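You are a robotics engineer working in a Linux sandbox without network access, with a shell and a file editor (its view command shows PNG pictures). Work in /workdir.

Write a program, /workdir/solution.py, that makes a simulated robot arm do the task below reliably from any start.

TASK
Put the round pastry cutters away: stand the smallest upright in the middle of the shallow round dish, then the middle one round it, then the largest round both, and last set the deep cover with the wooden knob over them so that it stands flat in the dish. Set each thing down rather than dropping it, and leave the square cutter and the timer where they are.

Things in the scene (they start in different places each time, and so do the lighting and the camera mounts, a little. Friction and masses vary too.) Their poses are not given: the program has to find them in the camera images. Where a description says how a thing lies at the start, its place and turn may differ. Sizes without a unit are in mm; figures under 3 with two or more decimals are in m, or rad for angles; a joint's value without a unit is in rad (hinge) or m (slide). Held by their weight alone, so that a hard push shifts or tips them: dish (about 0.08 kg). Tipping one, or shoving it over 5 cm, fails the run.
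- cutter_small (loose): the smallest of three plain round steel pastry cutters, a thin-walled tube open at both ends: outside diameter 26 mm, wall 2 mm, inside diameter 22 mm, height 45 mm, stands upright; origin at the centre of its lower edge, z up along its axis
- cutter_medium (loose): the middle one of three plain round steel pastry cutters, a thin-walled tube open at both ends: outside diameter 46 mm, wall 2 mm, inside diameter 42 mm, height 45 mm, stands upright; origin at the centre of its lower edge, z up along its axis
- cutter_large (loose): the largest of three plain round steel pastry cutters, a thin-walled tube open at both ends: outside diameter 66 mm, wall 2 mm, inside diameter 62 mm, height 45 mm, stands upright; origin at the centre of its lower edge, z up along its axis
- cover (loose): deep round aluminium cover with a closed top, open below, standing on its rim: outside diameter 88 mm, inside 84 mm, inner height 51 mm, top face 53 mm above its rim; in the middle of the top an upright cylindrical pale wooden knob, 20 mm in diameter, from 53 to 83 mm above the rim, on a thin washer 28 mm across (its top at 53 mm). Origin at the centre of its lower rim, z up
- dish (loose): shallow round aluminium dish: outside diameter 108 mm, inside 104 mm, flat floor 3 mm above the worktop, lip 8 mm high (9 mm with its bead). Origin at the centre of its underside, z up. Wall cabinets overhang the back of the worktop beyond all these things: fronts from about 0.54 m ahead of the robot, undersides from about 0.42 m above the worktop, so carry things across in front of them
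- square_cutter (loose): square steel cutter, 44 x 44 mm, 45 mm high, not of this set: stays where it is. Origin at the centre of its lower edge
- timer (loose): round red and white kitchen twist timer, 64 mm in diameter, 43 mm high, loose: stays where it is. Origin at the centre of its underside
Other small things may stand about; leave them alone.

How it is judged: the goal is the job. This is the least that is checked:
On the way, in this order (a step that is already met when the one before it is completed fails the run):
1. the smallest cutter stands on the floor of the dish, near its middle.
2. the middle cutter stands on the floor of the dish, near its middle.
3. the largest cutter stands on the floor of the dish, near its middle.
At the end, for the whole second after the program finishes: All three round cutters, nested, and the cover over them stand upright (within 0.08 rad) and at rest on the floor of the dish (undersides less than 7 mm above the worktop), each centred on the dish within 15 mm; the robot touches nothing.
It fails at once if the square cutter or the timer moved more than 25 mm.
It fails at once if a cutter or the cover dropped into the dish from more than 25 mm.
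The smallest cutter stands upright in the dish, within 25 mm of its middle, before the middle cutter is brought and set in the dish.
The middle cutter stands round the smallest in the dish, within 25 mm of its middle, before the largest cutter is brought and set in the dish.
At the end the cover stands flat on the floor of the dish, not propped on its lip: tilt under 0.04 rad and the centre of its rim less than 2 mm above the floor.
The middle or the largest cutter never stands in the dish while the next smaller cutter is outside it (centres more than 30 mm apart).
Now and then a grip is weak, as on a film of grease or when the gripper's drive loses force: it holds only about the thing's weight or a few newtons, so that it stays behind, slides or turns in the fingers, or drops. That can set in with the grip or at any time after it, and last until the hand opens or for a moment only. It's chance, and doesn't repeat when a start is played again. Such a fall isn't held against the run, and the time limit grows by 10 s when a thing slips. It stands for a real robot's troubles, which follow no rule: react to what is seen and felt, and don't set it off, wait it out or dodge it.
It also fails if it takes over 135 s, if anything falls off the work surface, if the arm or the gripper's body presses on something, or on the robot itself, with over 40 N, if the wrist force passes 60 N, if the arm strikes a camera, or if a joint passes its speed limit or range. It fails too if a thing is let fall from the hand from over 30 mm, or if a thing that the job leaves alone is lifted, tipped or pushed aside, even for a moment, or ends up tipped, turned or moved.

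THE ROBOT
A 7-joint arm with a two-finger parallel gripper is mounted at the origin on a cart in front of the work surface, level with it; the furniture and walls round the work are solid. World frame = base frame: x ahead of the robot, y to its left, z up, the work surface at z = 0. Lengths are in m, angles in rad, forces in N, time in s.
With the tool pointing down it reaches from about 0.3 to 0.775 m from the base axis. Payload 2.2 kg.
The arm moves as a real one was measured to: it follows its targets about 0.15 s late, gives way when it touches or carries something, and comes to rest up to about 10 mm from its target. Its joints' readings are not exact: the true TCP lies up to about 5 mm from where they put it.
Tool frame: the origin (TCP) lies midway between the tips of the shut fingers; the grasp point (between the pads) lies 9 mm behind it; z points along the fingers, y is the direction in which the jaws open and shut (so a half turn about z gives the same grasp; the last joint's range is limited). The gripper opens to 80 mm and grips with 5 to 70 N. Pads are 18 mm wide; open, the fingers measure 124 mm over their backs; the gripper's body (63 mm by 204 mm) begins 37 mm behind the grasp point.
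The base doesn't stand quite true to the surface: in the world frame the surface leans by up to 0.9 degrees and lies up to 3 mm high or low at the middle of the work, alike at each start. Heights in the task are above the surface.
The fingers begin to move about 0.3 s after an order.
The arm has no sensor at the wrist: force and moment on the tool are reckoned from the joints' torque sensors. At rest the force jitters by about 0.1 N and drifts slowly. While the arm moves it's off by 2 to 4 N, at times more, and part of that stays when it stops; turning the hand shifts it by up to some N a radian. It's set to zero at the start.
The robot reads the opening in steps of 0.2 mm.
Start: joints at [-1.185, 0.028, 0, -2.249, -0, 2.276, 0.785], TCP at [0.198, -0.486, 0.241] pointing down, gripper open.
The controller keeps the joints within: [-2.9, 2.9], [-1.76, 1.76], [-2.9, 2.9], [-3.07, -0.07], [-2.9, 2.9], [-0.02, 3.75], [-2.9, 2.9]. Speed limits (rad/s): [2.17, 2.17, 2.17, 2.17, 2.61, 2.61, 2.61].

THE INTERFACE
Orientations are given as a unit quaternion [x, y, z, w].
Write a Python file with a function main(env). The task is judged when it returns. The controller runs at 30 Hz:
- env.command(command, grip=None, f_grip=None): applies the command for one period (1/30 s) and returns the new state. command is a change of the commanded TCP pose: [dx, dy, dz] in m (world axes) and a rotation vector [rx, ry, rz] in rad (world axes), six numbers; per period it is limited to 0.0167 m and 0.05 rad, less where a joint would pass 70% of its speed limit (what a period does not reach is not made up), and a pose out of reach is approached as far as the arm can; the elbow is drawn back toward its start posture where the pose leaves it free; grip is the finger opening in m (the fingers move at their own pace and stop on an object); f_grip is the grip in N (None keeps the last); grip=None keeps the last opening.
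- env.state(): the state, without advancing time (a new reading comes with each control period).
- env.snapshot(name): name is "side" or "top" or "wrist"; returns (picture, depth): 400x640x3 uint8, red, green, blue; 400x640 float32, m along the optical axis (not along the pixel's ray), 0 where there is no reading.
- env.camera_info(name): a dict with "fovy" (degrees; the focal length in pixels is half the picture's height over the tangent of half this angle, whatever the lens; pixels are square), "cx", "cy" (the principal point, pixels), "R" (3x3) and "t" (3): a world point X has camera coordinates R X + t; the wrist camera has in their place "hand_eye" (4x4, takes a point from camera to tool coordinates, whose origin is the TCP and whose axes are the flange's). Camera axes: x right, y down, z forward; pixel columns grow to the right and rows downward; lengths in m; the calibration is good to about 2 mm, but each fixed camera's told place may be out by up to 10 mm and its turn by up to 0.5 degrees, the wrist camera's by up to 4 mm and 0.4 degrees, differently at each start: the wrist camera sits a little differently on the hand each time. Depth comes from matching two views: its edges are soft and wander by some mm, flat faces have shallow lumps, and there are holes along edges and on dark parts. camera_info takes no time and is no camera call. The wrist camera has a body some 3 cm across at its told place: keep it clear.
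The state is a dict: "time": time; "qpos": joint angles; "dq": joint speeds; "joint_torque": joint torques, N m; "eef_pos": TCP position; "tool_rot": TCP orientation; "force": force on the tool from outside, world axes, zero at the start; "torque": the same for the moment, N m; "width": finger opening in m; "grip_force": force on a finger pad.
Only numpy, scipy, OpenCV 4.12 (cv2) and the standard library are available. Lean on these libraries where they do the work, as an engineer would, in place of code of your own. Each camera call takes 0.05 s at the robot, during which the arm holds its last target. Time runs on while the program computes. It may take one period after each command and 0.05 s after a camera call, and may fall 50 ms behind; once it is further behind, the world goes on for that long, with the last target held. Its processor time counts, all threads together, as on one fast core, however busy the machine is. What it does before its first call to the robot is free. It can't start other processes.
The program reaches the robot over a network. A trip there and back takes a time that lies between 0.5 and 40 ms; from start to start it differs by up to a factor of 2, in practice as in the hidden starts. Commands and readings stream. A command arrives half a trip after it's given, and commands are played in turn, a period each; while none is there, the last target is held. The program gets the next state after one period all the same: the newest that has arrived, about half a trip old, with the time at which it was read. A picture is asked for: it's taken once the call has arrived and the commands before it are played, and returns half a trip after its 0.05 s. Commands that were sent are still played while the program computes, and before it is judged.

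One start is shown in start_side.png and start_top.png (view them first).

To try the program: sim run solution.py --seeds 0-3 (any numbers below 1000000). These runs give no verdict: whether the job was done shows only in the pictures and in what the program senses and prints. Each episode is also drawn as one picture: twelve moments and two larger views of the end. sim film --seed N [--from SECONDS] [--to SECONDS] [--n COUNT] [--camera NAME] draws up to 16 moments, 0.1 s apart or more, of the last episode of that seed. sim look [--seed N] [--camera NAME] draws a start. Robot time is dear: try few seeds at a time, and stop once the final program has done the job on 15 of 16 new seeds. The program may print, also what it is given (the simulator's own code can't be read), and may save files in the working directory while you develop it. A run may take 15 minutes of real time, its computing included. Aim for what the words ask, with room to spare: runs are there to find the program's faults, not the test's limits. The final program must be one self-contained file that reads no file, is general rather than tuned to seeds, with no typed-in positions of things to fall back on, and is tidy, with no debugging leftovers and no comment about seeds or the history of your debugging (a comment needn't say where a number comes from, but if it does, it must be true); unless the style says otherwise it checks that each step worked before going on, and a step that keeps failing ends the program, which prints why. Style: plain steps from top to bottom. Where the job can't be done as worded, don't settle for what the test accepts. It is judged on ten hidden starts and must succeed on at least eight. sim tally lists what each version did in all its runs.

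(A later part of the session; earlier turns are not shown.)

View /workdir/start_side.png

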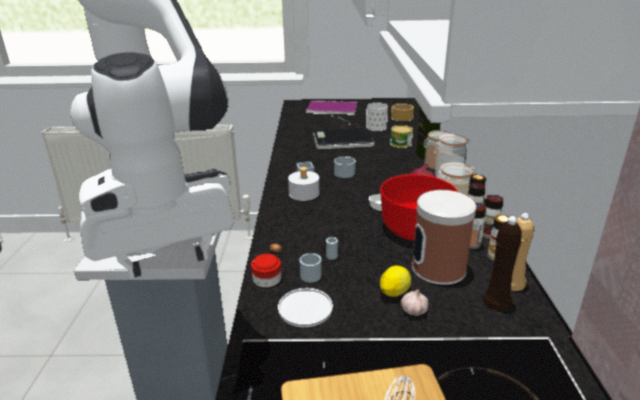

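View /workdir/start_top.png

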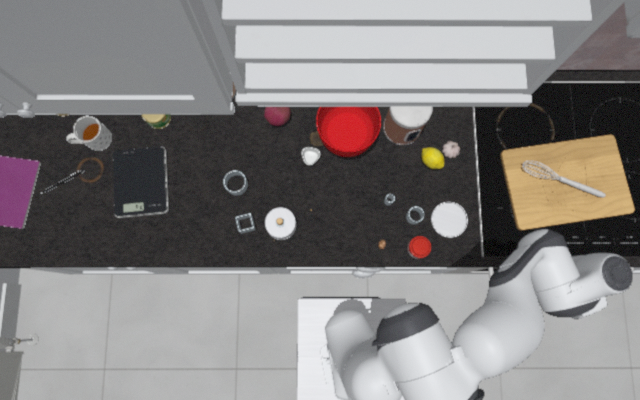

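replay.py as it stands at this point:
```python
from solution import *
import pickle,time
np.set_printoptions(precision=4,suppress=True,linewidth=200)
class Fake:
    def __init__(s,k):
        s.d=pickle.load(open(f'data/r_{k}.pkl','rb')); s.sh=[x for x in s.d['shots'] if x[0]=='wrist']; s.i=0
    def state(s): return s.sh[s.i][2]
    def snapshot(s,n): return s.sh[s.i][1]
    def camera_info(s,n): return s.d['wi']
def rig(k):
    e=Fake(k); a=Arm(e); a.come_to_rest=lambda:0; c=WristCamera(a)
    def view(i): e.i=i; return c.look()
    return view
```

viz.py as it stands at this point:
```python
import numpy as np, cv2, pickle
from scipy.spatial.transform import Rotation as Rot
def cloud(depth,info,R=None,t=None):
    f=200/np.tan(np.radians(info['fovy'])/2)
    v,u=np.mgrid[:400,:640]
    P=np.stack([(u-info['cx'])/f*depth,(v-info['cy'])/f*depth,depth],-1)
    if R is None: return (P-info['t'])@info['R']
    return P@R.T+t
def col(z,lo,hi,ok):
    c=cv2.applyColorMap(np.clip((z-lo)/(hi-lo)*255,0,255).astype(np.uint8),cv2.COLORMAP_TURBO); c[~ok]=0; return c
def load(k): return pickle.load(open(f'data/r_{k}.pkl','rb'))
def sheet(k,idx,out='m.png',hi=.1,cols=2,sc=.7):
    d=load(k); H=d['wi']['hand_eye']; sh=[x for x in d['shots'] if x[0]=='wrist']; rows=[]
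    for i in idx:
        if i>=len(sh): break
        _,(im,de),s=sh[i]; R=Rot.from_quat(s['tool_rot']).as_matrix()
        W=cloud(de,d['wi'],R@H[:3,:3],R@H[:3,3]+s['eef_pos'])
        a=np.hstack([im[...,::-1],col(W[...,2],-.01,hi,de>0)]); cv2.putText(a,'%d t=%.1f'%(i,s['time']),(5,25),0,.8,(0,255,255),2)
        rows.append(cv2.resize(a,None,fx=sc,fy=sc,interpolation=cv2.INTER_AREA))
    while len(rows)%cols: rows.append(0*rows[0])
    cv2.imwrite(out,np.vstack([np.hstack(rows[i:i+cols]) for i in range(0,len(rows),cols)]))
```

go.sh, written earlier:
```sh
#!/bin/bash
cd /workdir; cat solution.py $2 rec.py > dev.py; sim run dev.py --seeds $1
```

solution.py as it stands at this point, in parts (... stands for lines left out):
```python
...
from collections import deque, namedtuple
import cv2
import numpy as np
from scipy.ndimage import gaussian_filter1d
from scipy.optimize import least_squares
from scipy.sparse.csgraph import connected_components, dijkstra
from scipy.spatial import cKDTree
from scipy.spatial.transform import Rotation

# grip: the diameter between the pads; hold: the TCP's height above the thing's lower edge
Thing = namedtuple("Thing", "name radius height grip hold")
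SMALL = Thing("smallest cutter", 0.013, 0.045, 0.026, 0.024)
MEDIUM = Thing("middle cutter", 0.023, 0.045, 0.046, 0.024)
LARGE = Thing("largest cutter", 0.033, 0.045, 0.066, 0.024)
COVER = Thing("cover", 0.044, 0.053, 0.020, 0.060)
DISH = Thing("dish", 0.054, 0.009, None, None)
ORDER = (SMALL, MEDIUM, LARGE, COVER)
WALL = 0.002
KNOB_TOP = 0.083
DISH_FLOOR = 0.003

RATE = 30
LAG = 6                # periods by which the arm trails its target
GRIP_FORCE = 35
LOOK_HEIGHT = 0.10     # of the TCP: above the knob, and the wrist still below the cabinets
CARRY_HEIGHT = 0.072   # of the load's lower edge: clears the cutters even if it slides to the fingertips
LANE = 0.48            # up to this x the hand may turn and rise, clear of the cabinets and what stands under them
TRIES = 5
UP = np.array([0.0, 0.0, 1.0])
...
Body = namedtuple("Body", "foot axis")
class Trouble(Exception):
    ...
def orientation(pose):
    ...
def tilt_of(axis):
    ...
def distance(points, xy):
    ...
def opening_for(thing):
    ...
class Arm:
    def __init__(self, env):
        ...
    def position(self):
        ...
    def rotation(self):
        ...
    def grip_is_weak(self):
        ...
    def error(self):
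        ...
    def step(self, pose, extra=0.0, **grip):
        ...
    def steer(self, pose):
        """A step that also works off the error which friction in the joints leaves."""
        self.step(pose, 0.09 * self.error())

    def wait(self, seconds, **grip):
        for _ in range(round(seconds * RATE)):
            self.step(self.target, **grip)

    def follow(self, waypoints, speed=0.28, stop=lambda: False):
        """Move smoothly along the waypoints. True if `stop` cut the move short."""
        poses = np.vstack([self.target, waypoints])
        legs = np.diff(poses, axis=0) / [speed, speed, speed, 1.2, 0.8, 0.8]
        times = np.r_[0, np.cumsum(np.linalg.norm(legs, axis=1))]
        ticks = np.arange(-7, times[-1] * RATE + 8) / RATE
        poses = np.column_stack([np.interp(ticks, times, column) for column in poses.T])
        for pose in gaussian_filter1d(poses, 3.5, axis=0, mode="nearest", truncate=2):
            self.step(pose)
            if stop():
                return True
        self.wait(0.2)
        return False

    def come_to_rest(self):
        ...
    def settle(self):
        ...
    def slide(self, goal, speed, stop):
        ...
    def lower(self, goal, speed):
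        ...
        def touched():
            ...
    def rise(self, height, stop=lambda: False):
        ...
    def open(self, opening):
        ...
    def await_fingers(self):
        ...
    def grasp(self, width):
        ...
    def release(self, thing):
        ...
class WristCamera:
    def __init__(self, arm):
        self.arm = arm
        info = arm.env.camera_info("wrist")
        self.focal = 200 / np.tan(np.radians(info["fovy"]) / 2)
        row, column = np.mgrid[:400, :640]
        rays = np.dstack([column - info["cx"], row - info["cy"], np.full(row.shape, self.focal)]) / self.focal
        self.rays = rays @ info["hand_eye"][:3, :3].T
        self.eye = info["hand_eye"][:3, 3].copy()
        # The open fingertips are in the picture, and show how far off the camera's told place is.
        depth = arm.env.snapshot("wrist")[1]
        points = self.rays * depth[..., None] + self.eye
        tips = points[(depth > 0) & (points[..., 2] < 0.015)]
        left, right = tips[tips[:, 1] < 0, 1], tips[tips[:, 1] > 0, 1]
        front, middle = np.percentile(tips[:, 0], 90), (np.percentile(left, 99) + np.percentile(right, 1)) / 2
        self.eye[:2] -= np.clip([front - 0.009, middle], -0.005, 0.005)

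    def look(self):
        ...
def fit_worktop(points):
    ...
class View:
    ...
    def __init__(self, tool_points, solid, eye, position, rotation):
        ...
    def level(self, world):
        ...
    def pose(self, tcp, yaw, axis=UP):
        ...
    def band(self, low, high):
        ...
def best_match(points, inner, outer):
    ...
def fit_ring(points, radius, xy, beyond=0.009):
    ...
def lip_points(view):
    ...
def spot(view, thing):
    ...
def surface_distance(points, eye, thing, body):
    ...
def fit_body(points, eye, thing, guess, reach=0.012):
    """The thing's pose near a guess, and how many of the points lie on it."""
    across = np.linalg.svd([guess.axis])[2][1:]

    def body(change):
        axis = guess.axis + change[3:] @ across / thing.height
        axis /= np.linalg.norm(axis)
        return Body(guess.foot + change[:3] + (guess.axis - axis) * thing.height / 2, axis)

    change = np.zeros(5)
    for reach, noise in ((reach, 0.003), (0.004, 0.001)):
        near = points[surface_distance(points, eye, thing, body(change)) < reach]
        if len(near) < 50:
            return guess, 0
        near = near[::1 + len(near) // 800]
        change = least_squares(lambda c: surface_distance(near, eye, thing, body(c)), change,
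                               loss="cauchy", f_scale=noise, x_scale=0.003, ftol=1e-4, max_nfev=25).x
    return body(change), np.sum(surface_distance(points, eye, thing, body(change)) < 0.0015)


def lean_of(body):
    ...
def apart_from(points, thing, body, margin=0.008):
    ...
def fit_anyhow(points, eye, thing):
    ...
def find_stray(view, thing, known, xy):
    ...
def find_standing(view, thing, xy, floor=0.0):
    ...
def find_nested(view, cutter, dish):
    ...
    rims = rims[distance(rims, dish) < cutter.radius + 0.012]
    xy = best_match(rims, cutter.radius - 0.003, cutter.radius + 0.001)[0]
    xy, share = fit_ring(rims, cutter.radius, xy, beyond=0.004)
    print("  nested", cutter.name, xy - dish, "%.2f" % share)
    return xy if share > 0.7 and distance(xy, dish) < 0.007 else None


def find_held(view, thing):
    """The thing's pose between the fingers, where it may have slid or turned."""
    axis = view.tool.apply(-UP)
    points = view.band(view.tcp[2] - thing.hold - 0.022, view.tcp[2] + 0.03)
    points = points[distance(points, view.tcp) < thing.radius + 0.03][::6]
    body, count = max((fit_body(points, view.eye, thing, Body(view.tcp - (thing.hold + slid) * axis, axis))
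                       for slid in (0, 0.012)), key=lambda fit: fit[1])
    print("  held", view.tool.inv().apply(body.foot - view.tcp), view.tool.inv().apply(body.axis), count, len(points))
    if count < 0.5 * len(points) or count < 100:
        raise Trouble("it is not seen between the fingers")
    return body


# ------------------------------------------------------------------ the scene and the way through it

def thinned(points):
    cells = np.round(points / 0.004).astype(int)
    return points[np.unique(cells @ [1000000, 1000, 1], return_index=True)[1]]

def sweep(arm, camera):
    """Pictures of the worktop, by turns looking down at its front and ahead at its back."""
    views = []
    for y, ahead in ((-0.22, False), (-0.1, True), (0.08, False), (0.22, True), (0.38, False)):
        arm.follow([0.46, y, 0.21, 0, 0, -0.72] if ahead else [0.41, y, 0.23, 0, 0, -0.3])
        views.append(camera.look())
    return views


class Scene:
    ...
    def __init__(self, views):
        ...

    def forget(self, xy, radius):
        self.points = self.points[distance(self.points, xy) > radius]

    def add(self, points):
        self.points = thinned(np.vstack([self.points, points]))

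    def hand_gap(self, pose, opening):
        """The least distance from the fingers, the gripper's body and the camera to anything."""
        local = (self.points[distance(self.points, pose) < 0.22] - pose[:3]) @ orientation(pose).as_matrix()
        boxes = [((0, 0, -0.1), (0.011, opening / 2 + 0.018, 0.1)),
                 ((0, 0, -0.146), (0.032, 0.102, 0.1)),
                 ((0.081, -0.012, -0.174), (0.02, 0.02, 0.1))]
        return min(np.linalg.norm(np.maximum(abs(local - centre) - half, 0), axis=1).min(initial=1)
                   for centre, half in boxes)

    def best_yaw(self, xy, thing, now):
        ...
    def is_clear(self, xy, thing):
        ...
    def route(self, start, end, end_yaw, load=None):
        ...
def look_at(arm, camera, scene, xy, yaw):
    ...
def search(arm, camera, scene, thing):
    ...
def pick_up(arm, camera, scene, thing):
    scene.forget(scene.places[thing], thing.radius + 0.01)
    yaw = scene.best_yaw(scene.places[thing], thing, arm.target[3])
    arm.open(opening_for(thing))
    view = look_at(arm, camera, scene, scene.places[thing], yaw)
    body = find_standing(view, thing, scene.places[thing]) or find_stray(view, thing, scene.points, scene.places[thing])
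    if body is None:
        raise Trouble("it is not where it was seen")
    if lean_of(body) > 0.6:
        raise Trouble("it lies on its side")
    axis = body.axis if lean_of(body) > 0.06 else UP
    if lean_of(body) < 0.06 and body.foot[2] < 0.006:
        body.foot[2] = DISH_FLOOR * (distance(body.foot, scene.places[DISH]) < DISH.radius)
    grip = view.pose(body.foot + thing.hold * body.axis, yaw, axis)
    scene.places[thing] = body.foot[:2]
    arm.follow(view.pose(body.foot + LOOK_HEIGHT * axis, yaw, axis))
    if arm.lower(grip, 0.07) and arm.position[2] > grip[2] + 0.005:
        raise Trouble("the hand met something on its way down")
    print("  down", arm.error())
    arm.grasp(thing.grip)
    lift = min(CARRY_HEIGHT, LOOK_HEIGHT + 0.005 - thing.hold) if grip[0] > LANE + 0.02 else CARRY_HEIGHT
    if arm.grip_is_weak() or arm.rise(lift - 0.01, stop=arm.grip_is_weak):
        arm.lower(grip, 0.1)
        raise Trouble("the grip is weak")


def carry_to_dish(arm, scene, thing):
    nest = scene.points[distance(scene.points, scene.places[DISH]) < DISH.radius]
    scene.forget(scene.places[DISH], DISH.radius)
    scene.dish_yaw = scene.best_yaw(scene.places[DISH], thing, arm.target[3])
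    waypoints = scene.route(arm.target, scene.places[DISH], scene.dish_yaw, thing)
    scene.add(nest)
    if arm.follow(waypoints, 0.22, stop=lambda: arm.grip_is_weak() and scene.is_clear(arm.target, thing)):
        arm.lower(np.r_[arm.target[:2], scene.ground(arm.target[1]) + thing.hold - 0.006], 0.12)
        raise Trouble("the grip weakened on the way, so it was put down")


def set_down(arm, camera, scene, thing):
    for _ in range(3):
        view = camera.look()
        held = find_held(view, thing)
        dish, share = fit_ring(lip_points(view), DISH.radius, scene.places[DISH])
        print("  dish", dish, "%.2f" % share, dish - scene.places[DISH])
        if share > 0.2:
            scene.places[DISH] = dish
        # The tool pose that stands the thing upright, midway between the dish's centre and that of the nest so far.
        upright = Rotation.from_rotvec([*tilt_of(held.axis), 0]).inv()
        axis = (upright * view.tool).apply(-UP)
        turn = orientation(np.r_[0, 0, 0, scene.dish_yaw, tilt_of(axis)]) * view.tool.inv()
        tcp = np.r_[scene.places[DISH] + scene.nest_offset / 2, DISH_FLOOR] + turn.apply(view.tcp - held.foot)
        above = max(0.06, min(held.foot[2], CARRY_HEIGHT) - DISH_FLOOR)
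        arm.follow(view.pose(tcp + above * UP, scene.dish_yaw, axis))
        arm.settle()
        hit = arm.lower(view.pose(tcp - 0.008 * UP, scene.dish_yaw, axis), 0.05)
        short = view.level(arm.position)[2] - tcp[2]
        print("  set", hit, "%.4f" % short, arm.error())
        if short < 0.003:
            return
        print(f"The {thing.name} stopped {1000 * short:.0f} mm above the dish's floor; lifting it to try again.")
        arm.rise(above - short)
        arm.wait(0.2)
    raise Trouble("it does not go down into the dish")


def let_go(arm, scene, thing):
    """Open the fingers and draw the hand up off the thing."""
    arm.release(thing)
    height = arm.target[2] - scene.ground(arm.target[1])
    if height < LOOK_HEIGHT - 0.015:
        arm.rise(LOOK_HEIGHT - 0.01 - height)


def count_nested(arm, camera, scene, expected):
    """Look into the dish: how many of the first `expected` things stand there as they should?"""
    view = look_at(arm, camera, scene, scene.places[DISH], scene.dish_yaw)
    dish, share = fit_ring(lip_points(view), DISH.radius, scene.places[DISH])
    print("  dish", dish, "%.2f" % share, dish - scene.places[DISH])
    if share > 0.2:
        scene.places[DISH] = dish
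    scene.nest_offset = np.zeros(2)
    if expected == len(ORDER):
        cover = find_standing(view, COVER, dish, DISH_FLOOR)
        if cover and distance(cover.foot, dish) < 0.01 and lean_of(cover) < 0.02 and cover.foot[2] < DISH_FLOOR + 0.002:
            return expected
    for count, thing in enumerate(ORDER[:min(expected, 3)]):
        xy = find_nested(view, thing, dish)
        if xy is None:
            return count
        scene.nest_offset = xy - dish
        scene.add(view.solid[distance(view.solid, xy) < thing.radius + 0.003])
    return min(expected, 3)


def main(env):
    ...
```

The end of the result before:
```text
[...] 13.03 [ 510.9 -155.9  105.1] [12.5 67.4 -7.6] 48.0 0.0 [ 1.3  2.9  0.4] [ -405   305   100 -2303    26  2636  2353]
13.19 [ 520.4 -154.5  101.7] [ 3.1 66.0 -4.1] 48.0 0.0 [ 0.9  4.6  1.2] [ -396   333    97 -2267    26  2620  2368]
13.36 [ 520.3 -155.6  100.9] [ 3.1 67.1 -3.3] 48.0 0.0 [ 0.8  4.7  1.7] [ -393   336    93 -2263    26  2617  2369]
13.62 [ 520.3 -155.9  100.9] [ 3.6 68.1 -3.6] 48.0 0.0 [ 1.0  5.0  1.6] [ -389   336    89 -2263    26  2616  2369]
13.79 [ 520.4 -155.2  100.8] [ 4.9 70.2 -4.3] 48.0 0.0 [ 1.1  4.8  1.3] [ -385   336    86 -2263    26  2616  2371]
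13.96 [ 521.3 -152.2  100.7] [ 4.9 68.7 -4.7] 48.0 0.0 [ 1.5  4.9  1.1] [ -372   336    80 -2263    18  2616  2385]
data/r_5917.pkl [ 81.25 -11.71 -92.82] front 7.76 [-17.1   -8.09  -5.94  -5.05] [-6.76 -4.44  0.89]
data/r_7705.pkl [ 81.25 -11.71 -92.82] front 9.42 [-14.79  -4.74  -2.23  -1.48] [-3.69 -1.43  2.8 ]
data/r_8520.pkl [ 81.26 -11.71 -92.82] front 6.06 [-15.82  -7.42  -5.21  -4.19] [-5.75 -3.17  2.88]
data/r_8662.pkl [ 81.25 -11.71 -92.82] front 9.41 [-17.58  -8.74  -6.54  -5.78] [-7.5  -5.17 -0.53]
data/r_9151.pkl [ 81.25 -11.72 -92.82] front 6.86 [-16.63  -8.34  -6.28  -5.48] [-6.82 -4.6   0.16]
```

```bash
cd /workdir; cat > t3.py <<'E'
from replay import *
import sys
from viz import col
ims=[]
for k in sys.argv[1:]:
  V=rig(k); sc=Scene([V(i) for i in range(1,6)])
  o=np.zeros((520,1200,3),np.uint8); P=sc.points[np.argsort(sc.points[:,2])]
  C=col(P[:,2:],0,.12,np.ones((len(P),1),bool))[:,0]
  px=lambda p:(int((.7-p[1])*1000),int((.74-p[0])*1000))
  for p,c in zip(P,C): cv2.circle(o,px(p),1,c.tolist(),-1)
  for t,p in sc.places.items(): cv2.circle(o,px(p),int(t.radius*1000+10),(255,255,255))
  ims.append(o)
cv2.imwrite('m.png',np.vstack(ims))
E
python3 t3.py 8520 8662 7705 >/dev/null
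```

View /workdir/m.png

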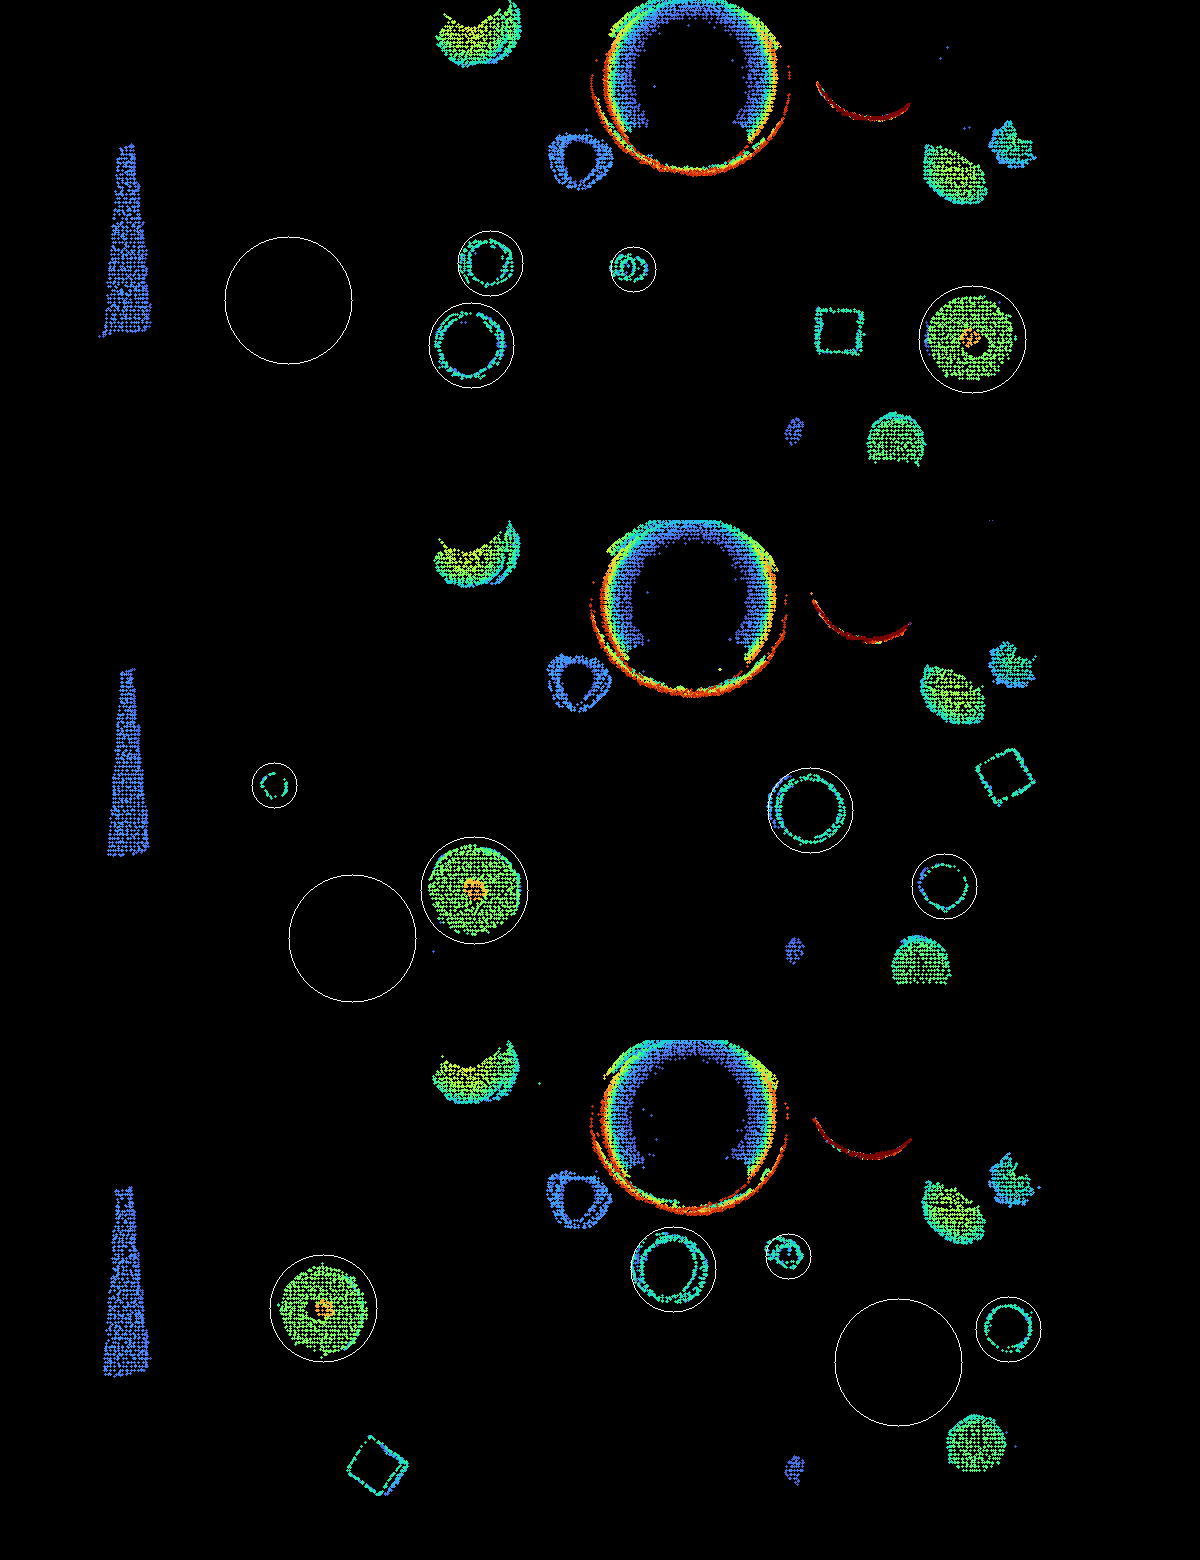

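```bash
cd /workdir; cat > ed.py <<'E'
s=open('solution.py').read()
def rep(a,b):
    global s
    assert s.count(a)==1,(s.count(a),a)
    s=s.replace(a,b)
def repdef(name,nxt,new):
    global s
    i=s.index(name); j=s.index(nxt,i+1); s=s[:i]+new+s[j:]
def save(): open('solution.py','w').write(s)
E
python3 - <<'E'
from ed import *
rep('0.053, 0.020, 0.060)','0.053, 0.020, 0.063)')
repdef("    def follow","    def open",'''    def catch_up(self, tolerance):
        """Stay at the target while the arm is far from it, as when a joint could not turn fast enough."""
        for _ in range(3 * RATE):
            if np.linalg.norm(self.error() * [1, 1, 1, 0.15, 0.15, 0.15]) < tolerance:
                return
            self.steer(self.target)
        raise Trouble("the arm does not reach its target")

    def follow(self, waypoints, speed=0.28, stop=lambda: False):
        """Move smoothly along the waypoints. True if `stop` cut the move short."""
        poses = np.vstack([self.target, waypoints])
        legs = np.diff(poses, axis=0) / [speed, speed, speed, 1.2, 0.8, 0.8]
        times = np.r_[0, np.cumsum(np.linalg.norm(legs, axis=1))]
        ticks = np.arange(-7, times[-1] * RATE + 8) / RATE
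        poses = np.column_stack([np.interp(ticks, times, column) for column in poses.T])
        for pose in gaussian_filter1d(poses, 3.5, axis=0, mode="nearest", truncate=2):
            self.step(pose)
            self.catch_up(0.03)
            if stop():
                return True
        self.wait(LAG / RATE)
        self.catch_up(0.012)
        return False

    def come_to_rest(self):
        for _ in range(RATE // 2):
            before = self.position
            self.step(self.target)
            if np.linalg.norm(self.position - before) < 0.0003:
                break

    def slide(self, goal, speed, stop):
        """Line up with the goal and go straight up or down to it, slower while off the line.

        True if `stop` cut the move short.
        """
        pace, arrived = 0.0, 0
        for _ in range(8 * RATE):
            way = goal - self.target
            arrived += np.allclose(way, 0)
            if arrived > LAG - 2:
                break
            on_line = np.interp(distance(self.position, goal), [0.0025, 0.005, 0.009], [1, 0.2, 0.02])
            pace = min(pace + 0.008, speed * on_line, 0.015 + 4 * abs(way[2]))
            limit = np.array([0.03, 0.03, pace, 0.4, 0.4, 0.4]) / RATE
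            self.steer(self.target + np.clip(way, -limit, limit))
            if stop():
                return True
        return False

    def lower(self, goal, speed):
        """Go down to the goal. True if something pushed back first; the arm then stops pressing."""
        forces = deque(maxlen=RATE)

        def touched():
            forces.append(self.state["force"][2])
            return forces[-1] > np.median(forces) + 3.5

        if not self.slide(goal, speed, touched):
            return False
        self.step(np.r_[self.target[:2], self.position[2], self.target[3:]])
        self.trail.extend([self.target] * LAG)
        return True

    def rise(self, height, stop=lambda: False):
        """Go straight up after going down. The joints' slack is taken up first, or the tool would swing outward."""
        x, y = self.target[:2] / np.linalg.norm(self.target[:2])
        slack = np.array([-0.014 * x, -0.014 * y, 0.008, -0.038 * y, 0.038 * x, 0])
        for _ in range(3):
            self.step(self.target, slack / 3)
        return self.slide(self.target + np.r_[height * UP, 0, 0, 0], 0.09, stop)

''')
rep('''        self.eye[:2] -= np.clip([front - 0.009, middle], -0.005, 0.005)
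''','''        end = np.percentile(tips[abs(tips[:, 0] - front) < 0.0015, 2], 98)
        print("tips", 1000 * np.array([front, middle, end]))
        self.eye -= np.clip([front, middle, end] - FINGERTIPS, -0.004, 0.004)
''')
rep('''TRIES = 5
''','''FINGERTIPS = np.array([0.008, 0.0, -0.005])  # their front face, middle and end in the tool frame, as depth shows them
TRIES = 5
''')
rep('''    return body(change), np.sum(surface_distance(points, eye, thing, body(change)) < 0.0015)
''','''    foot, axis = body(change)
    on = points[surface_distance(points, eye, thing, body(change)) < 0.0015]
    if thing is not COVER and len(on):
        # A tube's wall leaves its place along the axis open: its upper rim fixes that.
        foot = foot + axis * (np.percentile((on - foot) @ axis, 99) - thing.height)
    return Body(foot, axis), len(on)
''')
repdef("def find_held","# -----",'''def find_held(view, thing):
    """The thing's pose between the fingers, where it may have slid or turned."""
    axis = view.tool.apply(-UP)
    points = view.band(view.tcp[2] - thing.hold - 0.022, view.tcp[2] + 0.03)
    points = points[distance(points, view.tcp) < thing.radius + 0.03][::8]
    body, count = max((fit_body(points, view.eye, thing, Body(view.tcp - (thing.hold + slid) * axis, axis), 0.008)
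                       for slid in (0, 0.012)), key=lambda fit: fit[1])
    print("  held", view.tool.inv().apply(body.foot - view.tcp), view.tool.inv().apply(body.axis), count, len(points))
    if count < 0.4 * len(points) or count < 100:
        raise Trouble("it is not seen between the fingers")
    return body


''')
rep('''(0.38, False)):
        arm.follow([0.46, y, 0.21, 0, 0, -0.72] if ahead else [0.41, y, 0.23, 0, 0, -0.3])
''','''(0.38, False)):
        arm.follow([0.45, y, 0.28, 0, 0, -0.5] if ahead else [0.38, y, 0.23, 0, 0, -0.2])
''')
rep("(0.22, True)","(0.24, True)")
rep("thing.radius + 0.01)\n    yaw","thing.radius + 0.014)\n    yaw")
repdef("    axis = body.axis if lean_of","    arm.grasp(thing.grip)",'''    scene.places[thing] = body.foot[:2]
    axis = body.axis if lean_of(body) > 0.06 else UP
    if not arm.lower(view.pose(body.foot + thing.hold * body.axis + 0.032 * UP, yaw, axis), 0.08):
        view = camera.look()
        was = body
        body = fit_body(view.points[distance(view.points, body.foot) < 0.08][::4], view.eye, thing, body, 0.008)[0]
        print("  again", body.foot - was.foot, body.axis)
    grip = view.pose(body.foot + thing.hold * body.axis, yaw, axis)
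    if arm.lower(grip, 0.06) and arm.position[2] > grip[2] + 0.005:
        raise Trouble("the hand met something on its way down")
    print("  down", arm.error())
''')
rep("arm.lower(np.r_[arm.target[:2], scene.ground(arm.target[1]) + thing.hold - 0.006], 0.12)",
    "arm.lower(np.r_[arm.target[:2], scene.ground(arm.target[1]) + thing.hold - 0.006, arm.target[3:]], 0.1)")
repdef("def set_down","def count_nested",'''def set_down(arm, camera, scene, thing):
    """Lower the thing into the dish in stages, before each of which it and the dish are measured in one picture."""
    for _ in range(3):
        for height, speed in ((0.053, 0.06), (0.011, 0.06), (-0.007, 0.02)):
            view = camera.look()
            held = find_held(view, thing)
            scene.see_dish(view)
            # Stand it upright, midway between the dish's centre and that of the nest so far.
            axis = (Rotation.from_rotvec([*tilt_of(held.axis), 0]).inv() * view.tool).apply(-UP)
            turn = orientation(np.r_[0, 0, 0, scene.dish_yaw, tilt_of(axis)]) * view.tool.inv()
            tcp = np.r_[scene.places[DISH] + scene.nest_offset / 2, DISH_FLOOR] + turn.apply(view.tcp - held.foot)
            print("   off", held.foot - np.r_[scene.places[DISH] + scene.nest_offset / 2, 0], "%.1f" % arm.state["time"])
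            hit = arm.lower(view.pose(tcp + height * UP, scene.dish_yaw, axis), speed)
            if hit:
                break
        short = view.level(arm.position)[2] - tcp[2]
        print("  set", hit, "%.4f" % short, arm.error())
        if short < 0.003:
            return
        print(f"The {thing.name} stopped {1000 * short:.0f} mm above the dish's floor; lifting it to try again.")
        arm.rise(0.06 - short)
    raise Trouble("it does not go down into the dish")


def let_go(arm, scene, thing):
    """Open the fingers and draw them up off the thing."""
    arm.release(thing)
    if arm.target[2] - scene.ground(arm.target[1]) < thing.hold + 0.025:
        arm.rise(0.03)


''')
rep('''    dish, share = fit_ring(lip_points(view), DISH.radius, scene.places[DISH])
    print("  dish", dish, "%.2f" % share, dish - scene.places[DISH])
    if share > 0.2:
        scene.places[DISH] = dish
    scene.nest_offset''','''    dish = scene.see_dish(view)
    scene.nest_offset''')
rep('''    def hand_gap''','''    def see_dish(self, view):
        xy, share = fit_ring(lip_points(view), DISH.radius, self.places[DISH])
        print("  dish", xy, "%.2f" % share, xy - self.places[DISH])
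        if share > 0.2:
            self.places[DISH] = xy
        return self.places[DISH]

    def hand_gap''')
save()
E
./go.sh 4-7
```

```text
seed 4: ran (74.83 s, 1.08 s of it while the program computed)
  peaks (forces smoothed over 0.04 s; joint_speed as a share of its limit): {'wrist_N': 6.63, 'joint_speed': 0.54}
  printed:
    tips [ 9.4181  1.2884 -2.2338]
    dish [ 0.4147 -0.1992] [1.0, 0.96, 0.38, 0.46, 0.43]
    smallest cutter [ 0.525  -0.0874] [0.67, 1.0, 0.29, 0.25, 0.38]
    middle cutter [ 0.4488 -0.3086] [1.0, 1.0, 0.29, 0.29, 0.58]
    largest cutter [0.5096 0.0263] [0.45, 1.0, 0.83, 1.0, 0.17]
    cover [0.472 0.376] [0.0, 0.0, 0.0, 0.98, 1.0]
    9.0 smallest cutter
      yaw 3.19 gap 0.012
      standing smallest cutter [ 0.5286 -0.0877  0.0004] lean 0.018 1.00
      again [-0.0001  0.0022  0.0003] [ 0.0008 -0.0128  0.9999]
      down [ 0.0029 -0.0003  0.0019  0.0043  0.002  -0.0086]
      yaw 2.90 gap 0.020
      held [ 0.001  -0.0001  0.0233] [-0.0018  0.0082 -1.    ] 1221 1291
      dish [ 0.4203 -0.1972] 0.83 [0.0056 0.002 ]
       off [-0.0155 -0.0036  0.0734] 19.8
      held [0.0009 0.0002 0.0233] [-0.0002 -0.003  -1.    ] 1208 1303
      dish [ 0.4204 -0.1965] 0.88 [0.     0.0007]
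       off [ 0.0003 -0.0004  0.0531] 21.3
      held [0.0009 0.0002 0.0234] [-0.0024 -0.0016 -1.    ] 1216 1320
      dish [ 0.4208 -0.1957] 0.71 [0.0004 0.0008]
       off [ 0.0019 -0.0018  0.0101] 22.6
      set True 0.0003 [-0.0004  0.0005 -0.0002  0.0017 -0.0001  0.0011]
      dish [ 0.4204 -0.1975] 1.00 [-0.0004 -0.0018]
      nested smallest cutter [-0.     -0.0008] 1.00
    26.6 middle cutter
      yaw 2.75 gap 0.034
      standing middle cutter [ 0.4518 -0.3083  0.0003] lean 0.018 1.00
      again [0.0011 0.0011 0.0003] [ 0.0014 -0.0039  1.    ]
      down [ 0.0016 -0.001   0.0024  0.0033 -0.0017  0.0016]
      yaw 2.91 gap 0.023
      held [0.002  0.0001 0.0227] [-0.0077 -0.0032 -1.    ] 2780 2917
      dish [ 0.4203 -0.1973] 0.75 [-0.      0.0002]
       off [-0.0092  0.0031  0.0749] 33.9
      held [0.002  0.0003 0.0226] [-0.0044 -0.0046 -1.    ] 2764 2929
      dish [ 0.4207 -0.1962] 0.79 [0.0004 0.0011]
       off [-0.0002 -0.0011  0.0538] 35.4
      held [0.0018 0.0004 0.0223] [-0.0003 -0.0119 -0.9999] 2023 3158
      dish [ 0.4208 -0.1956] 0.67 [0.0001 0.0006]
       off [ 0.0024 -0.0015  0.0105] 36.7
      set True 0.0007 [-0.0002  0.0003 -0.0002  0.0003 -0.0021  0.0003]
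      dish [ 0.4205 -0.1973] 1.00 [-0.0003 -0.0017]
      nested smallest cutter [ 0.0001 -0.001 ] 1.00
      nested middle cutter [-0.     -0.0015] 1.00
    40.6 largest cutter
      yaw 2.90 gap 0.024
      standing largest cutter [0.5142 0.0285 0.0003] lean 0.018 1.00
      again [-0.0002  0.0007  0.0004] [ 0.0041 -0.0001  1.    ]
      down [ 0.0025  0.0002  0.0024  0.0011  0.0013 -0.0002]
      yaw 2.91 gap 0.023
      held [0.0011 0.0002 0.0224] [-0.0131 -0.0034 -0.9999] 3770 3988
      dish [ 0.4206 -0.197 ] 0.83 [0.0001 0.0002]
       off [-0.008   0.0001  0.0741] 49.3
      held [0.0009 0.0001 0.0225] [-0.0071  0.0024 -1.    ] 3759 4451
      dish [ 0.4207 -0.1964] 0.71 [0.0002 0.0006]
       off [-0.0011  0.0001  0.0545] 50.8
      held [0.0009 0.0002 0.0223] [-0.0097 -0.0024 -1.    ] 2516 5647
      dish [ 0.4208 -0.1956] 0.62 [0.0001 0.0008]
       off [ 0.0022 -0.0017  0.0103] 52.0
      set True 0.0006 [ 0.0001 -0.0003 -0.      0.0002  0.0024  0.0011]
      dish [ 0.4205 -0.1974] 0.75 [-0.0003 -0.0018]
      nested smallest cutter [-0.     -0.0009] 1.00
      nested middle cutter [-0.     -0.0015] 1.00
      nested largest cutter [-0.0004 -0.001 ] 1.00
    56.0 cover
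      yaw 2.92 gap 0.103
      standing cover [0.4733 0.3741 0.0003] lean 0.000 0.96
      again [-0.      0.0003 -0.    ] [ 0.0015 -0.0008  1.    ]
      down [-0.001   0.0003  0.0001  0.0108  0.0006 -0.0004]
      yaw 2.91 gap 0.056
      held [0.0033 0.0007 0.0625] [-0.01   -0.004  -0.9999] 5159 5414
      dish [ 0.4194 -0.1999] 0.21 [-0.0011 -0.0025]
       off [-0.0111 -0.0006  0.0728] 66.9
      held [0.0033 0.0004 0.0624] [-0.0105 -0.0038 -0.9999] 5160 5423
      dish [ 0.421  -0.1978] 0.46 [0.0016 0.0021]
       off [-0.0038 -0.0005  0.0558] 68.2
      held [0.0032 0.0007 0.0624] [-0.0074 -0.0049 -1.    ] 5200 5852
      dish [ 0.421  -0.1965] 0.54 [0.     0.0013]
       off [ 0.0022 -0.0023  0.0109] 69.6
      set True 0.0001 [-0.0001 -0.0002 -0.0001 -0.0021 -0.0012  0.0038]
      dish [ 0.4206 -0.1972] 0.54 [-0.0004 -0.0007]
      standing cover [ 0.4213 -0.1982  0.0033] lean 0.001 1.00
    Done.
    record 7705
seed 5: ran (76.79 s, 1.14 s of it while the program computed)
  peaks (forces smoothed over 0.04 s; joint_speed as a share of its limit): {'wrist_N': 5.2, 'joint_speed': 0.36}
  printed:
    tips [11.9564  1.9665 -4.1429]
    dish [0.3955 0.455 ] [0.19, 0.26, 0.49, 0.75, 1.0]
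    smallest cutter [0.4857 0.123 ] [0.42, 0.98, 1.0, 1.0, 0.25]
    middle cutter [ 0.4889 -0.1684] [1.0, 1.0, 0.25, 0.25, 0.25]
    largest cutter [0.3871 0.1657] [0.12, 1.0, 1.0, 1.0, 0.88]
    cover [0.44 0.  ] [0.77, 0.82, 0.99, 0.92, 0.0]
    9.0 smallest cutter
      yaw 0.40 gap 0.018
      standing smallest cutter [0.4863 0.1265 0.0003] lean 0.014 1.00
      again [-0.0005  0.0003  0.0001] [ 0.0079 -0.0019  1.    ]
      down [ 0.0027  0.0008  0.0024  0.0006  0.0014 -0.0005]
      yaw 0.41 gap 0.055
      held [-0.0012 -0.0002  0.0227] [ 0.0182  0.015  -0.9997] 1203 1286
      dish [0.3948 0.4538] 0.88 [-0.0008 -0.0012]
       off [-0.0031  0.      0.0757] 18.9
      held [-0.0011  0.0001  0.0227] [ 0.0148  0.0047 -0.9999] 1229 1304
      dish [0.3943 0.4544] 0.79 [-0.0005  0.0006]
       off [ 0.0025 -0.0009  0.0555] 20.1
      held [-0.0012  0.0001  0.0226] [ 0.0176  0.0072 -0.9998] 1234 1331
      dish [0.3931 0.4552] 0.71 [-0.0012  0.0008]
       off [ 0.0013 -0.0019  0.0131] 21.4
      set True 0.0001 [-0.0004  0.0005 -0.0002 -0.0021 -0.0021  0.0001]
      dish [0.395  0.4539] 1.00 [ 0.0019 -0.0013]
      nested smallest cutter [0.0016 0.0012] 1.00
    25.1 middle cutter
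      yaw 0.12 gap 0.022
      standing middle cutter [ 0.4916 -0.1659  0.0002] lean 0.011 1.00
      again [0.0005 0.0015 0.0001] [-0.0069  0.0039  1.    ]
      down [ 0.0024 -0.0005  0.0025  0.003  -0.0002 -0.0008]
      yaw 0.10 gap 0.047
      held [-0.0012 -0.      0.0226] [ 0.0018  0.0094 -1.    ] 2699 2837
      dish [0.3942 0.4545] 0.83 [-0.0007  0.0006]
       off [-0.009  -0.0031  0.0798] 37.4
      held [-0.0011  0.0003  0.0225] [-0.0021 -0.0033 -1.    ] 2678 2885
      dish [0.3944 0.455 ] 0.75 [0.0002 0.0005]
       off [ 0.0001 -0.0031  0.0549] 38.7
      held [-0.0014  0.0001  0.0222] [ 0.0075  0.0051 -1.    ] 2010 3497
      dish [0.3928 0.4555] 0.62 [-0.0016  0.0005]
       off [ 0.0006 -0.0006  0.0135] 40.0
      set True 0.0002 [-0.0003 -0.     -0.      0.0009  0.0007 -0.0074]
      dish [0.3948 0.4543] 1.00 [ 0.002  -0.0011]
      nested smallest cutter [0.0016 0.001 ] 1.00
      nested middle cutter [0.0029 0.0013] 1.00
    43.8 largest cutter
      yaw 0.05 gap 0.027
      standing largest cutter [0.3866 0.169  0.0002] lean 0.006 1.00
      again [-0.0006  0.0013  0.0002] [-0.0083  0.002   1.    ]
      down [0.0011 0.0007 0.0025 0.0017 0.0014 0.0007]
      yaw 0.01 gap 0.041
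      held [-0.0023  0.0003  0.0218] [-0.0077  0.0001 -1.    ] 3639 3859
      dish [0.3941 0.4544] 0.67 [-0.0007  0.    ]
       off [-0.0058 -0.0039  0.0778] 53.2
      held [-0.0025  0.0003  0.0215] [-0.0019 -0.0009 -1.    ] 3649 4224
      dish [0.3942 0.4548] 0.83 [0.0001 0.0004]
       off [-0.0004 -0.0017  0.0547] 54.3
      held [-0.0028  0.0001  0.0211] [ 0.0062  0.0038 -1.    ] 2602 5479
      dish [0.3928 0.4555] 0.58 [-0.0015  0.0007]
       off [ 0.0009 -0.001   0.0135] 55.6
      set True 0.0006 [-0.0001  0.0006 -0.0001  0.0002  0.0018 -0.0003]
      dish [0.3941 0.4545] 0.83 [ 0.0013 -0.001 ]
      nested smallest cutter [0.0023 0.0009] 1.00
      nested middle cutter [0.0035 0.0013] 1.00
      nested largest cutter [0.004  0.0009] 1.00
    59.3 cover
      yaw 0.05 gap 0.040
      standing cover [ 0.439   0.0017 -0.0001] lean 0.001 0.96
      again [-0.      0.0005  0.    ] [-0.0009 -0.0016  1.    ]
      down [-0.0015 -0.      0.0023  0.0017 -0.0009  0.0072]
      yaw 0.01 gap 0.074
      held [-0.0026  0.0005  0.0603] [ 0.0012 -0.0031 -1.    ] 4963 5157
      dish [0.3947 0.4541] 0.58 [ 0.0006 -0.0004]
       off [-0.0129 -0.0056  0.0808] 69.2
      held [-0.0026  0.0005  0.0604] [ 0.0005 -0.0034 -1.    ] 4965 5174
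      dish [0.395  0.4547] 0.50 [0.0004 0.0007]
       off [-0.0007 -0.0035  0.0551] 70.5
      held [-0.0025  0.0005  0.0604] [-0.0021  0.0004 -1.    ] 4965 5529
      dish [0.3937 0.4549] 0.50 [-0.0014  0.0001]
       off [0.0025 0.0002 0.0128] 71.8
      set True -0.0001 [ 0.0018  0.0021 -0.0002  0.0028 -0.0032  0.0043]
      dish [0.3938 0.4543] 0.50 [ 0.0002 -0.0006]
      standing cover [0.3955 0.4535 0.0029] lean 0.000 0.96
    Done.
    record 5487
seed 6: ran (78.99 s, 1.38 s of it while the program computed)
  peaks (forces smoothed over 0.04 s; joint_speed as a share of its limit): {'wrist_N': 6.16, 'joint_speed': 0.34}
  printed:
    tips [ 9.3313  2.4052 -8.1955]
    dish [ 0.4389 -0.3289] [1.0, 0.83, 0.52, 0.36, 0.0]
    smallest cutter [0.4156 0.3378] [0.29, 0.29, 0.42, 1.0, 1.0]
    middle cutter [0.5    0.0457] [0.33, 1.0, 1.0, 0.96, 0.12]
    largest cutter [ 0.5008 -0.1706] [0.83, 1.0, 0.25, 0.12, 0.21]
    cover [0.45  0.152] [0.0, 0.92, 0.99, 0.99, 0.0]
    9.0 smallest cutter
      yaw 0.03 gap 0.042
      standing smallest cutter [0.4151 0.3384 0.0003] lean 0.011 1.00
      again [-0.0014  0.0013  0.0002] [ 0.0092 -0.0055  0.9999]
      down [ 0.0016  0.0011  0.002  -0.001  -0.0026  0.0001]
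      yaw 0.01 gap 0.041
      held [-0.0016  0.      0.022 ] [ 0.0081  0.0007 -1.    ] 1074 1164
      dish [ 0.4394 -0.328 ] 0.92 [0.0005 0.0009]
       off [-0.0098 -0.0049  0.0793] 19.4
      held [-0.0016  0.0002  0.0219] [ 0.0073 -0.0062 -1.    ] 1072 1165
      dish [ 0.4399 -0.3275] 0.88 [0.0005 0.0006]
       off [ 0.0006 -0.0016  0.0535] 20.9
      held [-0.0016  0.0003  0.0221] [ 0.007  -0.0023 -1.    ] 1092 1199
      dish [ 0.4403 -0.3265] 0.71 [0.0005 0.001 ]
       off [ 0.0009 -0.0022  0.013 ] 22.3
      set True 0.0002 [ 0.0003 -0.0002  0.      0.0011  0.0002 -0.0003]
      dish [ 0.4397 -0.3279] 1.00 [-0.0006 -0.0014]
      nested smallest cutter [ 0.001  -0.0005] 1.00
    26.2 middle cutter
      yaw 2.44 gap 0.020
      standing middle cutter [0.505  0.0476 0.0002] lean 0.006 1.00
      again [-0.0004  0.0008  0.0004] [0.0051 0.0019 1.    ]
      down [ 0.0028 -0.      0.0023 -0.0015  0.0005  0.0039]
      yaw 2.41 gap 0.027
      held [ 0.0006 -0.0001  0.0226] [-0.0114  0.0057 -0.9999] 2631 2796
      dish [ 0.4427 -0.3291] 0.75 [ 0.003  -0.0012]
       off [-0.0135  0.0019  0.0793] 37.6
      held [ 0.0006 -0.0001  0.0226] [-0.0108  0.0058 -0.9999] 2654 2883
      dish [ 0.4434 -0.3283] 0.83 [0.0007 0.0007]
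       off [ 0.0013 -0.0016  0.0531] 39.0
      held [0.0003 0.0002 0.0224] [-0.0042 -0.0059 -1.    ] 2005 3025
      dish [ 0.4432 -0.3273] 0.67 [-0.0002  0.001 ]
       off [ 0.0022 -0.0021  0.0136] 40.5
      set True 0.0007 [ 0.0001  0.     -0.0003  0.001   0.0004  0.0001]
      dish [ 0.4427 -0.3289] 1.00 [-0.0005 -0.0016]
      nested smallest cutter [-0.0004 -0.0002] 1.00
      nested middle cutter [ 0.     -0.0007] 1.00
    44.3 largest cutter
      yaw 2.42 gap 0.040
      standing largest cutter [ 0.5044 -0.1721  0.0003] lean 0.005 1.00
      again [0.     0.0015 0.0002] [ 0.0057 -0.0038  1.    ]
      down [ 0.0022 -0.0006  0.0025  0.001  -0.0001 -0.0011]
      yaw 2.41 gap 0.025
      held [0.0008 0.0001 0.0227] [-0.0156  0.0004 -0.9999] 3763 3980
      dish [ 0.4436 -0.329 ] 0.75 [ 0.0009 -0.0001]
       off [-0.0105  0.0038  0.0799] 52.7
      set True 0.0628 [-0.0005 -0.      0.0014 -0.0103 -0.0015 -0.0082]
    The largest cutter stopped 63 mm above the dish's floor; lifting it to try again.
      held [0.0009 0.0001 0.0228] [-0.0185 -0.0014 -0.9998] 3788 4088
      dish [ 0.443  -0.3284] 0.71 [-0.0005  0.0006]
       off [-0.0008  0.0011  0.0673] 54.3
      held [0.0008 0.0001 0.0229] [-0.0168 -0.0005 -0.9999] 3768 4316
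      dish [ 0.4435 -0.3286] 0.71 [ 0.0005 -0.0002]
       off [-0.0064  0.0047  0.062 ] 55.0
      held [0.0006 0.0002 0.0224] [-0.0109 -0.0011 -0.9999] 2686 5677
      dish [ 0.4437 -0.3273] 0.62 [0.0002 0.0013]
       off [ 0.0016 -0.0029  0.0117] 56.8
      set True 0.0002 [ 0.0012 -0.0007 -0.     -0.0025 -0.005   0.002 ]
      dish [ 0.443  -0.3291] 0.75 [-0.0007 -0.0019]
      nested smallest cutter [-0.0008  0.    ] 1.00
      nested middle cutter [-0.0002 -0.0005] 1.00
      nested largest cutter [-0.0018  0.0004] 1.00
    60.5 cover
      yaw 2.38 gap 0.039
      standing cover [0.4528 0.1522 0.0001] lean 0.001 1.00
      again [-0.0003  0.0004 -0.0001] [ 0.0028 -0.0019  1.    ]
      down [ 0.001   0.      0.0032 -0.0029 -0.      0.0019]
      yaw 2.31 gap 0.059
      held [0.0021 0.0001 0.0604] [-0.0072 -0.0001 -1.    ] 5613 5865
      dish [ 0.4426 -0.3303] 0.46 [-0.0005 -0.0012]
       off [-0.01    0.0023  0.0802] 70.9
      held [0.0022 0.0001 0.0605] [-0.009   0.0031 -1.    ] 5619 5876
      dish [ 0.4429 -0.3299] 0.50 [0.0004 0.0005]
       off [ 0.0018 -0.0027  0.0532] 72.4
      held [0.0022 0.     0.0605] [-0.0067  0.004  -1.    ] 5662 6345
      dish [ 0.4433 -0.3282] 0.50 [0.0004 0.0017]
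       off [ 0.001  -0.0023  0.0133] 73.9
      set True -0.0001 [ 0.0001  0.0001  0.     -0.002  -0.0028 -0.0022]
      dish [ 0.4431 -0.3288] 0.54 [-0.0002 -0.0006]
      standing cover [ 0.4427 -0.3295  0.003 ] lean 0.000 1.00
    Done.
    record 1768
seed 7: ran (83.56 s, 1.12 s of it while the program computed)
  peaks (forces smoothed over 0.04 s; joint_speed as a share of its limit): {'wrist_N': 7.01, 'joint_speed': 0.46}
  printed:
    tips [ 9.482  -0.0691 -6.6463]
    dish [ 0.4113 -0.1013] [1.0, 1.0, 1.0, 0.38, 0.48]
    smallest cutter [ 0.3573 -0.2292] [1.0, 0.92, 0.5, 0.46, 0.38]
    middle cutter [0.3171 0.3754] [0.29, 0.52, 0.67, 0.67, 0.96]
    largest cutter [ 0.3821 -0.327 ] [1.0, 0.21, 0.17, 0.25, 0.17]
    cover [0.474 0.292] [0.0, 0.0, 0.81, 0.99, 0.98]
    9.0 smallest cutter
      yaw -0.02 gap 0.022
      standing smallest cutter [ 0.3584 -0.2266  0.0003] lean 0.015 1.00
      again [0.0003 0.002  0.    ] [ 0.001  -0.0032  1.    ]
      down [ 0.0025 -0.0018  0.0018 -0.0001 -0.0013  0.0106]
      yaw 0.01 gap 0.059
      held [-0.0008  0.0003  0.0211] [ 0.0125 -0.007  -0.9999] 1141 1227
      dish [ 0.4148 -0.0978] 0.88 [0.0035 0.0035]
       off [-0.013  -0.0045  0.081 ] 18.5
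      held [-0.0007  0.0004  0.0211] [ 0.0116 -0.0076 -0.9999] 1156 1245
      dish [ 0.4154 -0.0971] 0.83 [0.0005 0.0007]
       off [ 0.0012 -0.0012  0.0525] 19.9
      held [-0.0008  0.0004  0.021 ] [ 0.0118 -0.0055 -0.9999] 1173 1271
      dish [ 0.415 -0.096] 0.71 [-0.0003  0.0011]
       off [ 0.0026 -0.0014  0.0117] 21.3
      set True 0.0004 [ 0.0005  0.     -0.0001  0.0009 -0.0011 -0.0029]
      dish [ 0.415  -0.0982] 1.00 [ 0.     -0.0022]
      nested smallest cutter [ 0.001  -0.0002] 1.00
    25.2 middle cutter
      yaw 0.02 gap 0.068
      standing middle cutter [0.3147 0.3767 0.    ] lean 0.005 1.00
      again [-0.0009  0.0007  0.0004] [ 0.0008 -0.0078  1.    ]
      down [ 0.002   0.0016  0.0021 -0.0014 -0.0013  0.0084]
      yaw 0.02 gap 0.063
      held [-0.0006  0.0003  0.0224] [-0.0088 -0.0063 -0.9999] 2547 2712
      dish [ 0.4147 -0.0986] 0.79 [-0.0004 -0.0003]
       off [-0.0077 -0.0046  0.0801] 35.9
      held [-0.0007  0.0003  0.0223] [-0.0065 -0.0063 -1.    ] 2560 2756
      dish [ 0.4151 -0.098 ] 0.79 [0.0004 0.0006]
       off [-0.0004 -0.0007  0.0531] 37.2
      held [-0.001   0.0001  0.022 ] [ 0.0043 -0.0013 -1.    ] 1928 3292
      dish [ 0.4149 -0.0964] 0.62 [-0.0002  0.0016]
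       off [ 0.0015 -0.0016  0.0127] 38.7
      set True 0.0004 [-0.0005 -0.0001 -0.0002 -0.0016  0.0022  0.0039]
      dish [ 0.4151 -0.0982] 1.00 [ 0.0002 -0.0018]
      nested smallest cutter [ 0.0008 -0.0002] 1.00
      nested middle cutter [ 0.0019 -0.0005] 1.00
    42.6 largest cutter
      yaw 0.74 gap 0.022
      standing largest cutter [ 0.383  -0.3265  0.0001] lean 0.006 1.00
      again [0.0009 0.0012 0.0002] [-0.0067 -0.0078  0.9999]
      down [ 0.0022 -0.0015  0.0025  0.0013 -0.0006 -0.0045]
      yaw 0.72 gap 0.047
      held [0.0014 0.0001 0.0222] [-0.0113 -0.0037 -0.9999] 3704 3927
      dish [ 0.4154 -0.0997] 0.71 [ 0.0003 -0.0015]
       off [-0.0104  0.0047  0.0768] 51.1
      held [0.0013 0.0002 0.0222] [-0.009  -0.0069 -0.9999] 3716 4353
      dish [ 0.4158 -0.0987] 0.71 [0.0004 0.001 ]
       off [ 0.0024 -0.0016  0.0522] 52.6
      held [0.0009 0.0001 0.0217] [ 0.0002 -0.0039 -1.    ] 2610 5552
      dish [ 0.4155 -0.0974] 0.58 [-0.0003  0.0013]
       off [ 0.0021 -0.0016  0.0122] 54.1
      set True -0.0004 [-0.0008 -0.0001 -0.0001  0.0021  0.0014  0.0026]
      dish [ 0.4156 -0.0997] 0.75 [ 0.     -0.0023]
      nested smallest cutter [0.0008 0.0006] 1.00
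      nested middle cutter [0.0018 0.0004] 1.00
      nested largest cutter [ 0.0028 -0.    ] 1.00
    58.1 cover
      yaw 0.70 gap 0.105
      standing cover [ 0.4745  0.2913 -0.    ] lean 0.002 1.00
      again [ 0.0002  0.     -0.    ] [-0.0012 -0.0004  1.    ]
      down [ 0.0007  0.0011  0.0019  0.0082 -0.0032  0.0005]
    63.5 Trouble with the cover: the grip is weak. [0.4746 0.2922 0.0593]
    66.6 cover
      stray Body(foot=array([ 0.4725,  0.2884, -0.0001]), axis=array([-0.0007, -0.0004,  1.    ])) 0.976271186440678 27719
      yaw 0.70 gap 0.102
      standing cover [ 0.4726  0.2884 -0.    ] lean 0.001 1.00
      again [ 0.0002  0.     -0.    ] [-0.0013 -0.0015  1.    ]
      down [-0.0007 -0.0002  0.0024  0.0009  0.0013  0.0009]
      yaw 0.71 gap 0.065
      held [-0.0025 -0.0001  0.061 ] [ 0.002   0.0028 -1.    ] 5096 5301
      dish [ 0.4152 -0.1014] 0.54 [-0.0003 -0.0017]
       off [-0.0128 -0.0048  0.0795] 75.8
      held [-0.0025 -0.      0.061 ] [ 0.0024  0.0023 -1.    ] 5079 5326
      dish [ 0.4158 -0.1005] 0.50 [0.0005 0.0009]
       off [ 0.0015 -0.0012  0.0527] 77.2
      held [-0.0025  0.0001  0.061 ] [ 0.0019  0.0029 -1.    ] 5108 5711
      dish [ 0.4166 -0.099 ] 0.54 [0.0009 0.0015]
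       off [-0.0002 -0.0016  0.0109] 78.5
      set True -0.0006 [-0.0001  0.0001  0.     -0.0005  0.0017 -0.0037]
      dish [ 0.4154 -0.0995] 0.50 [-0.0012 -0.0005]
      standing cover [ 0.4189 -0.1004  0.0029] lean 0.002 1.00
    Done.
    record 6825
seed 4 drawn, picture: /workdir/pics/film_15_4.png
seed 5 drawn, picture: /workdir/pics/film_15_5.png
seed 6 drawn, picture: /workdir/pics/film_15_6.png
seed 7 drawn, picture: /workdir/pics/film_15_7.png
4 run
```

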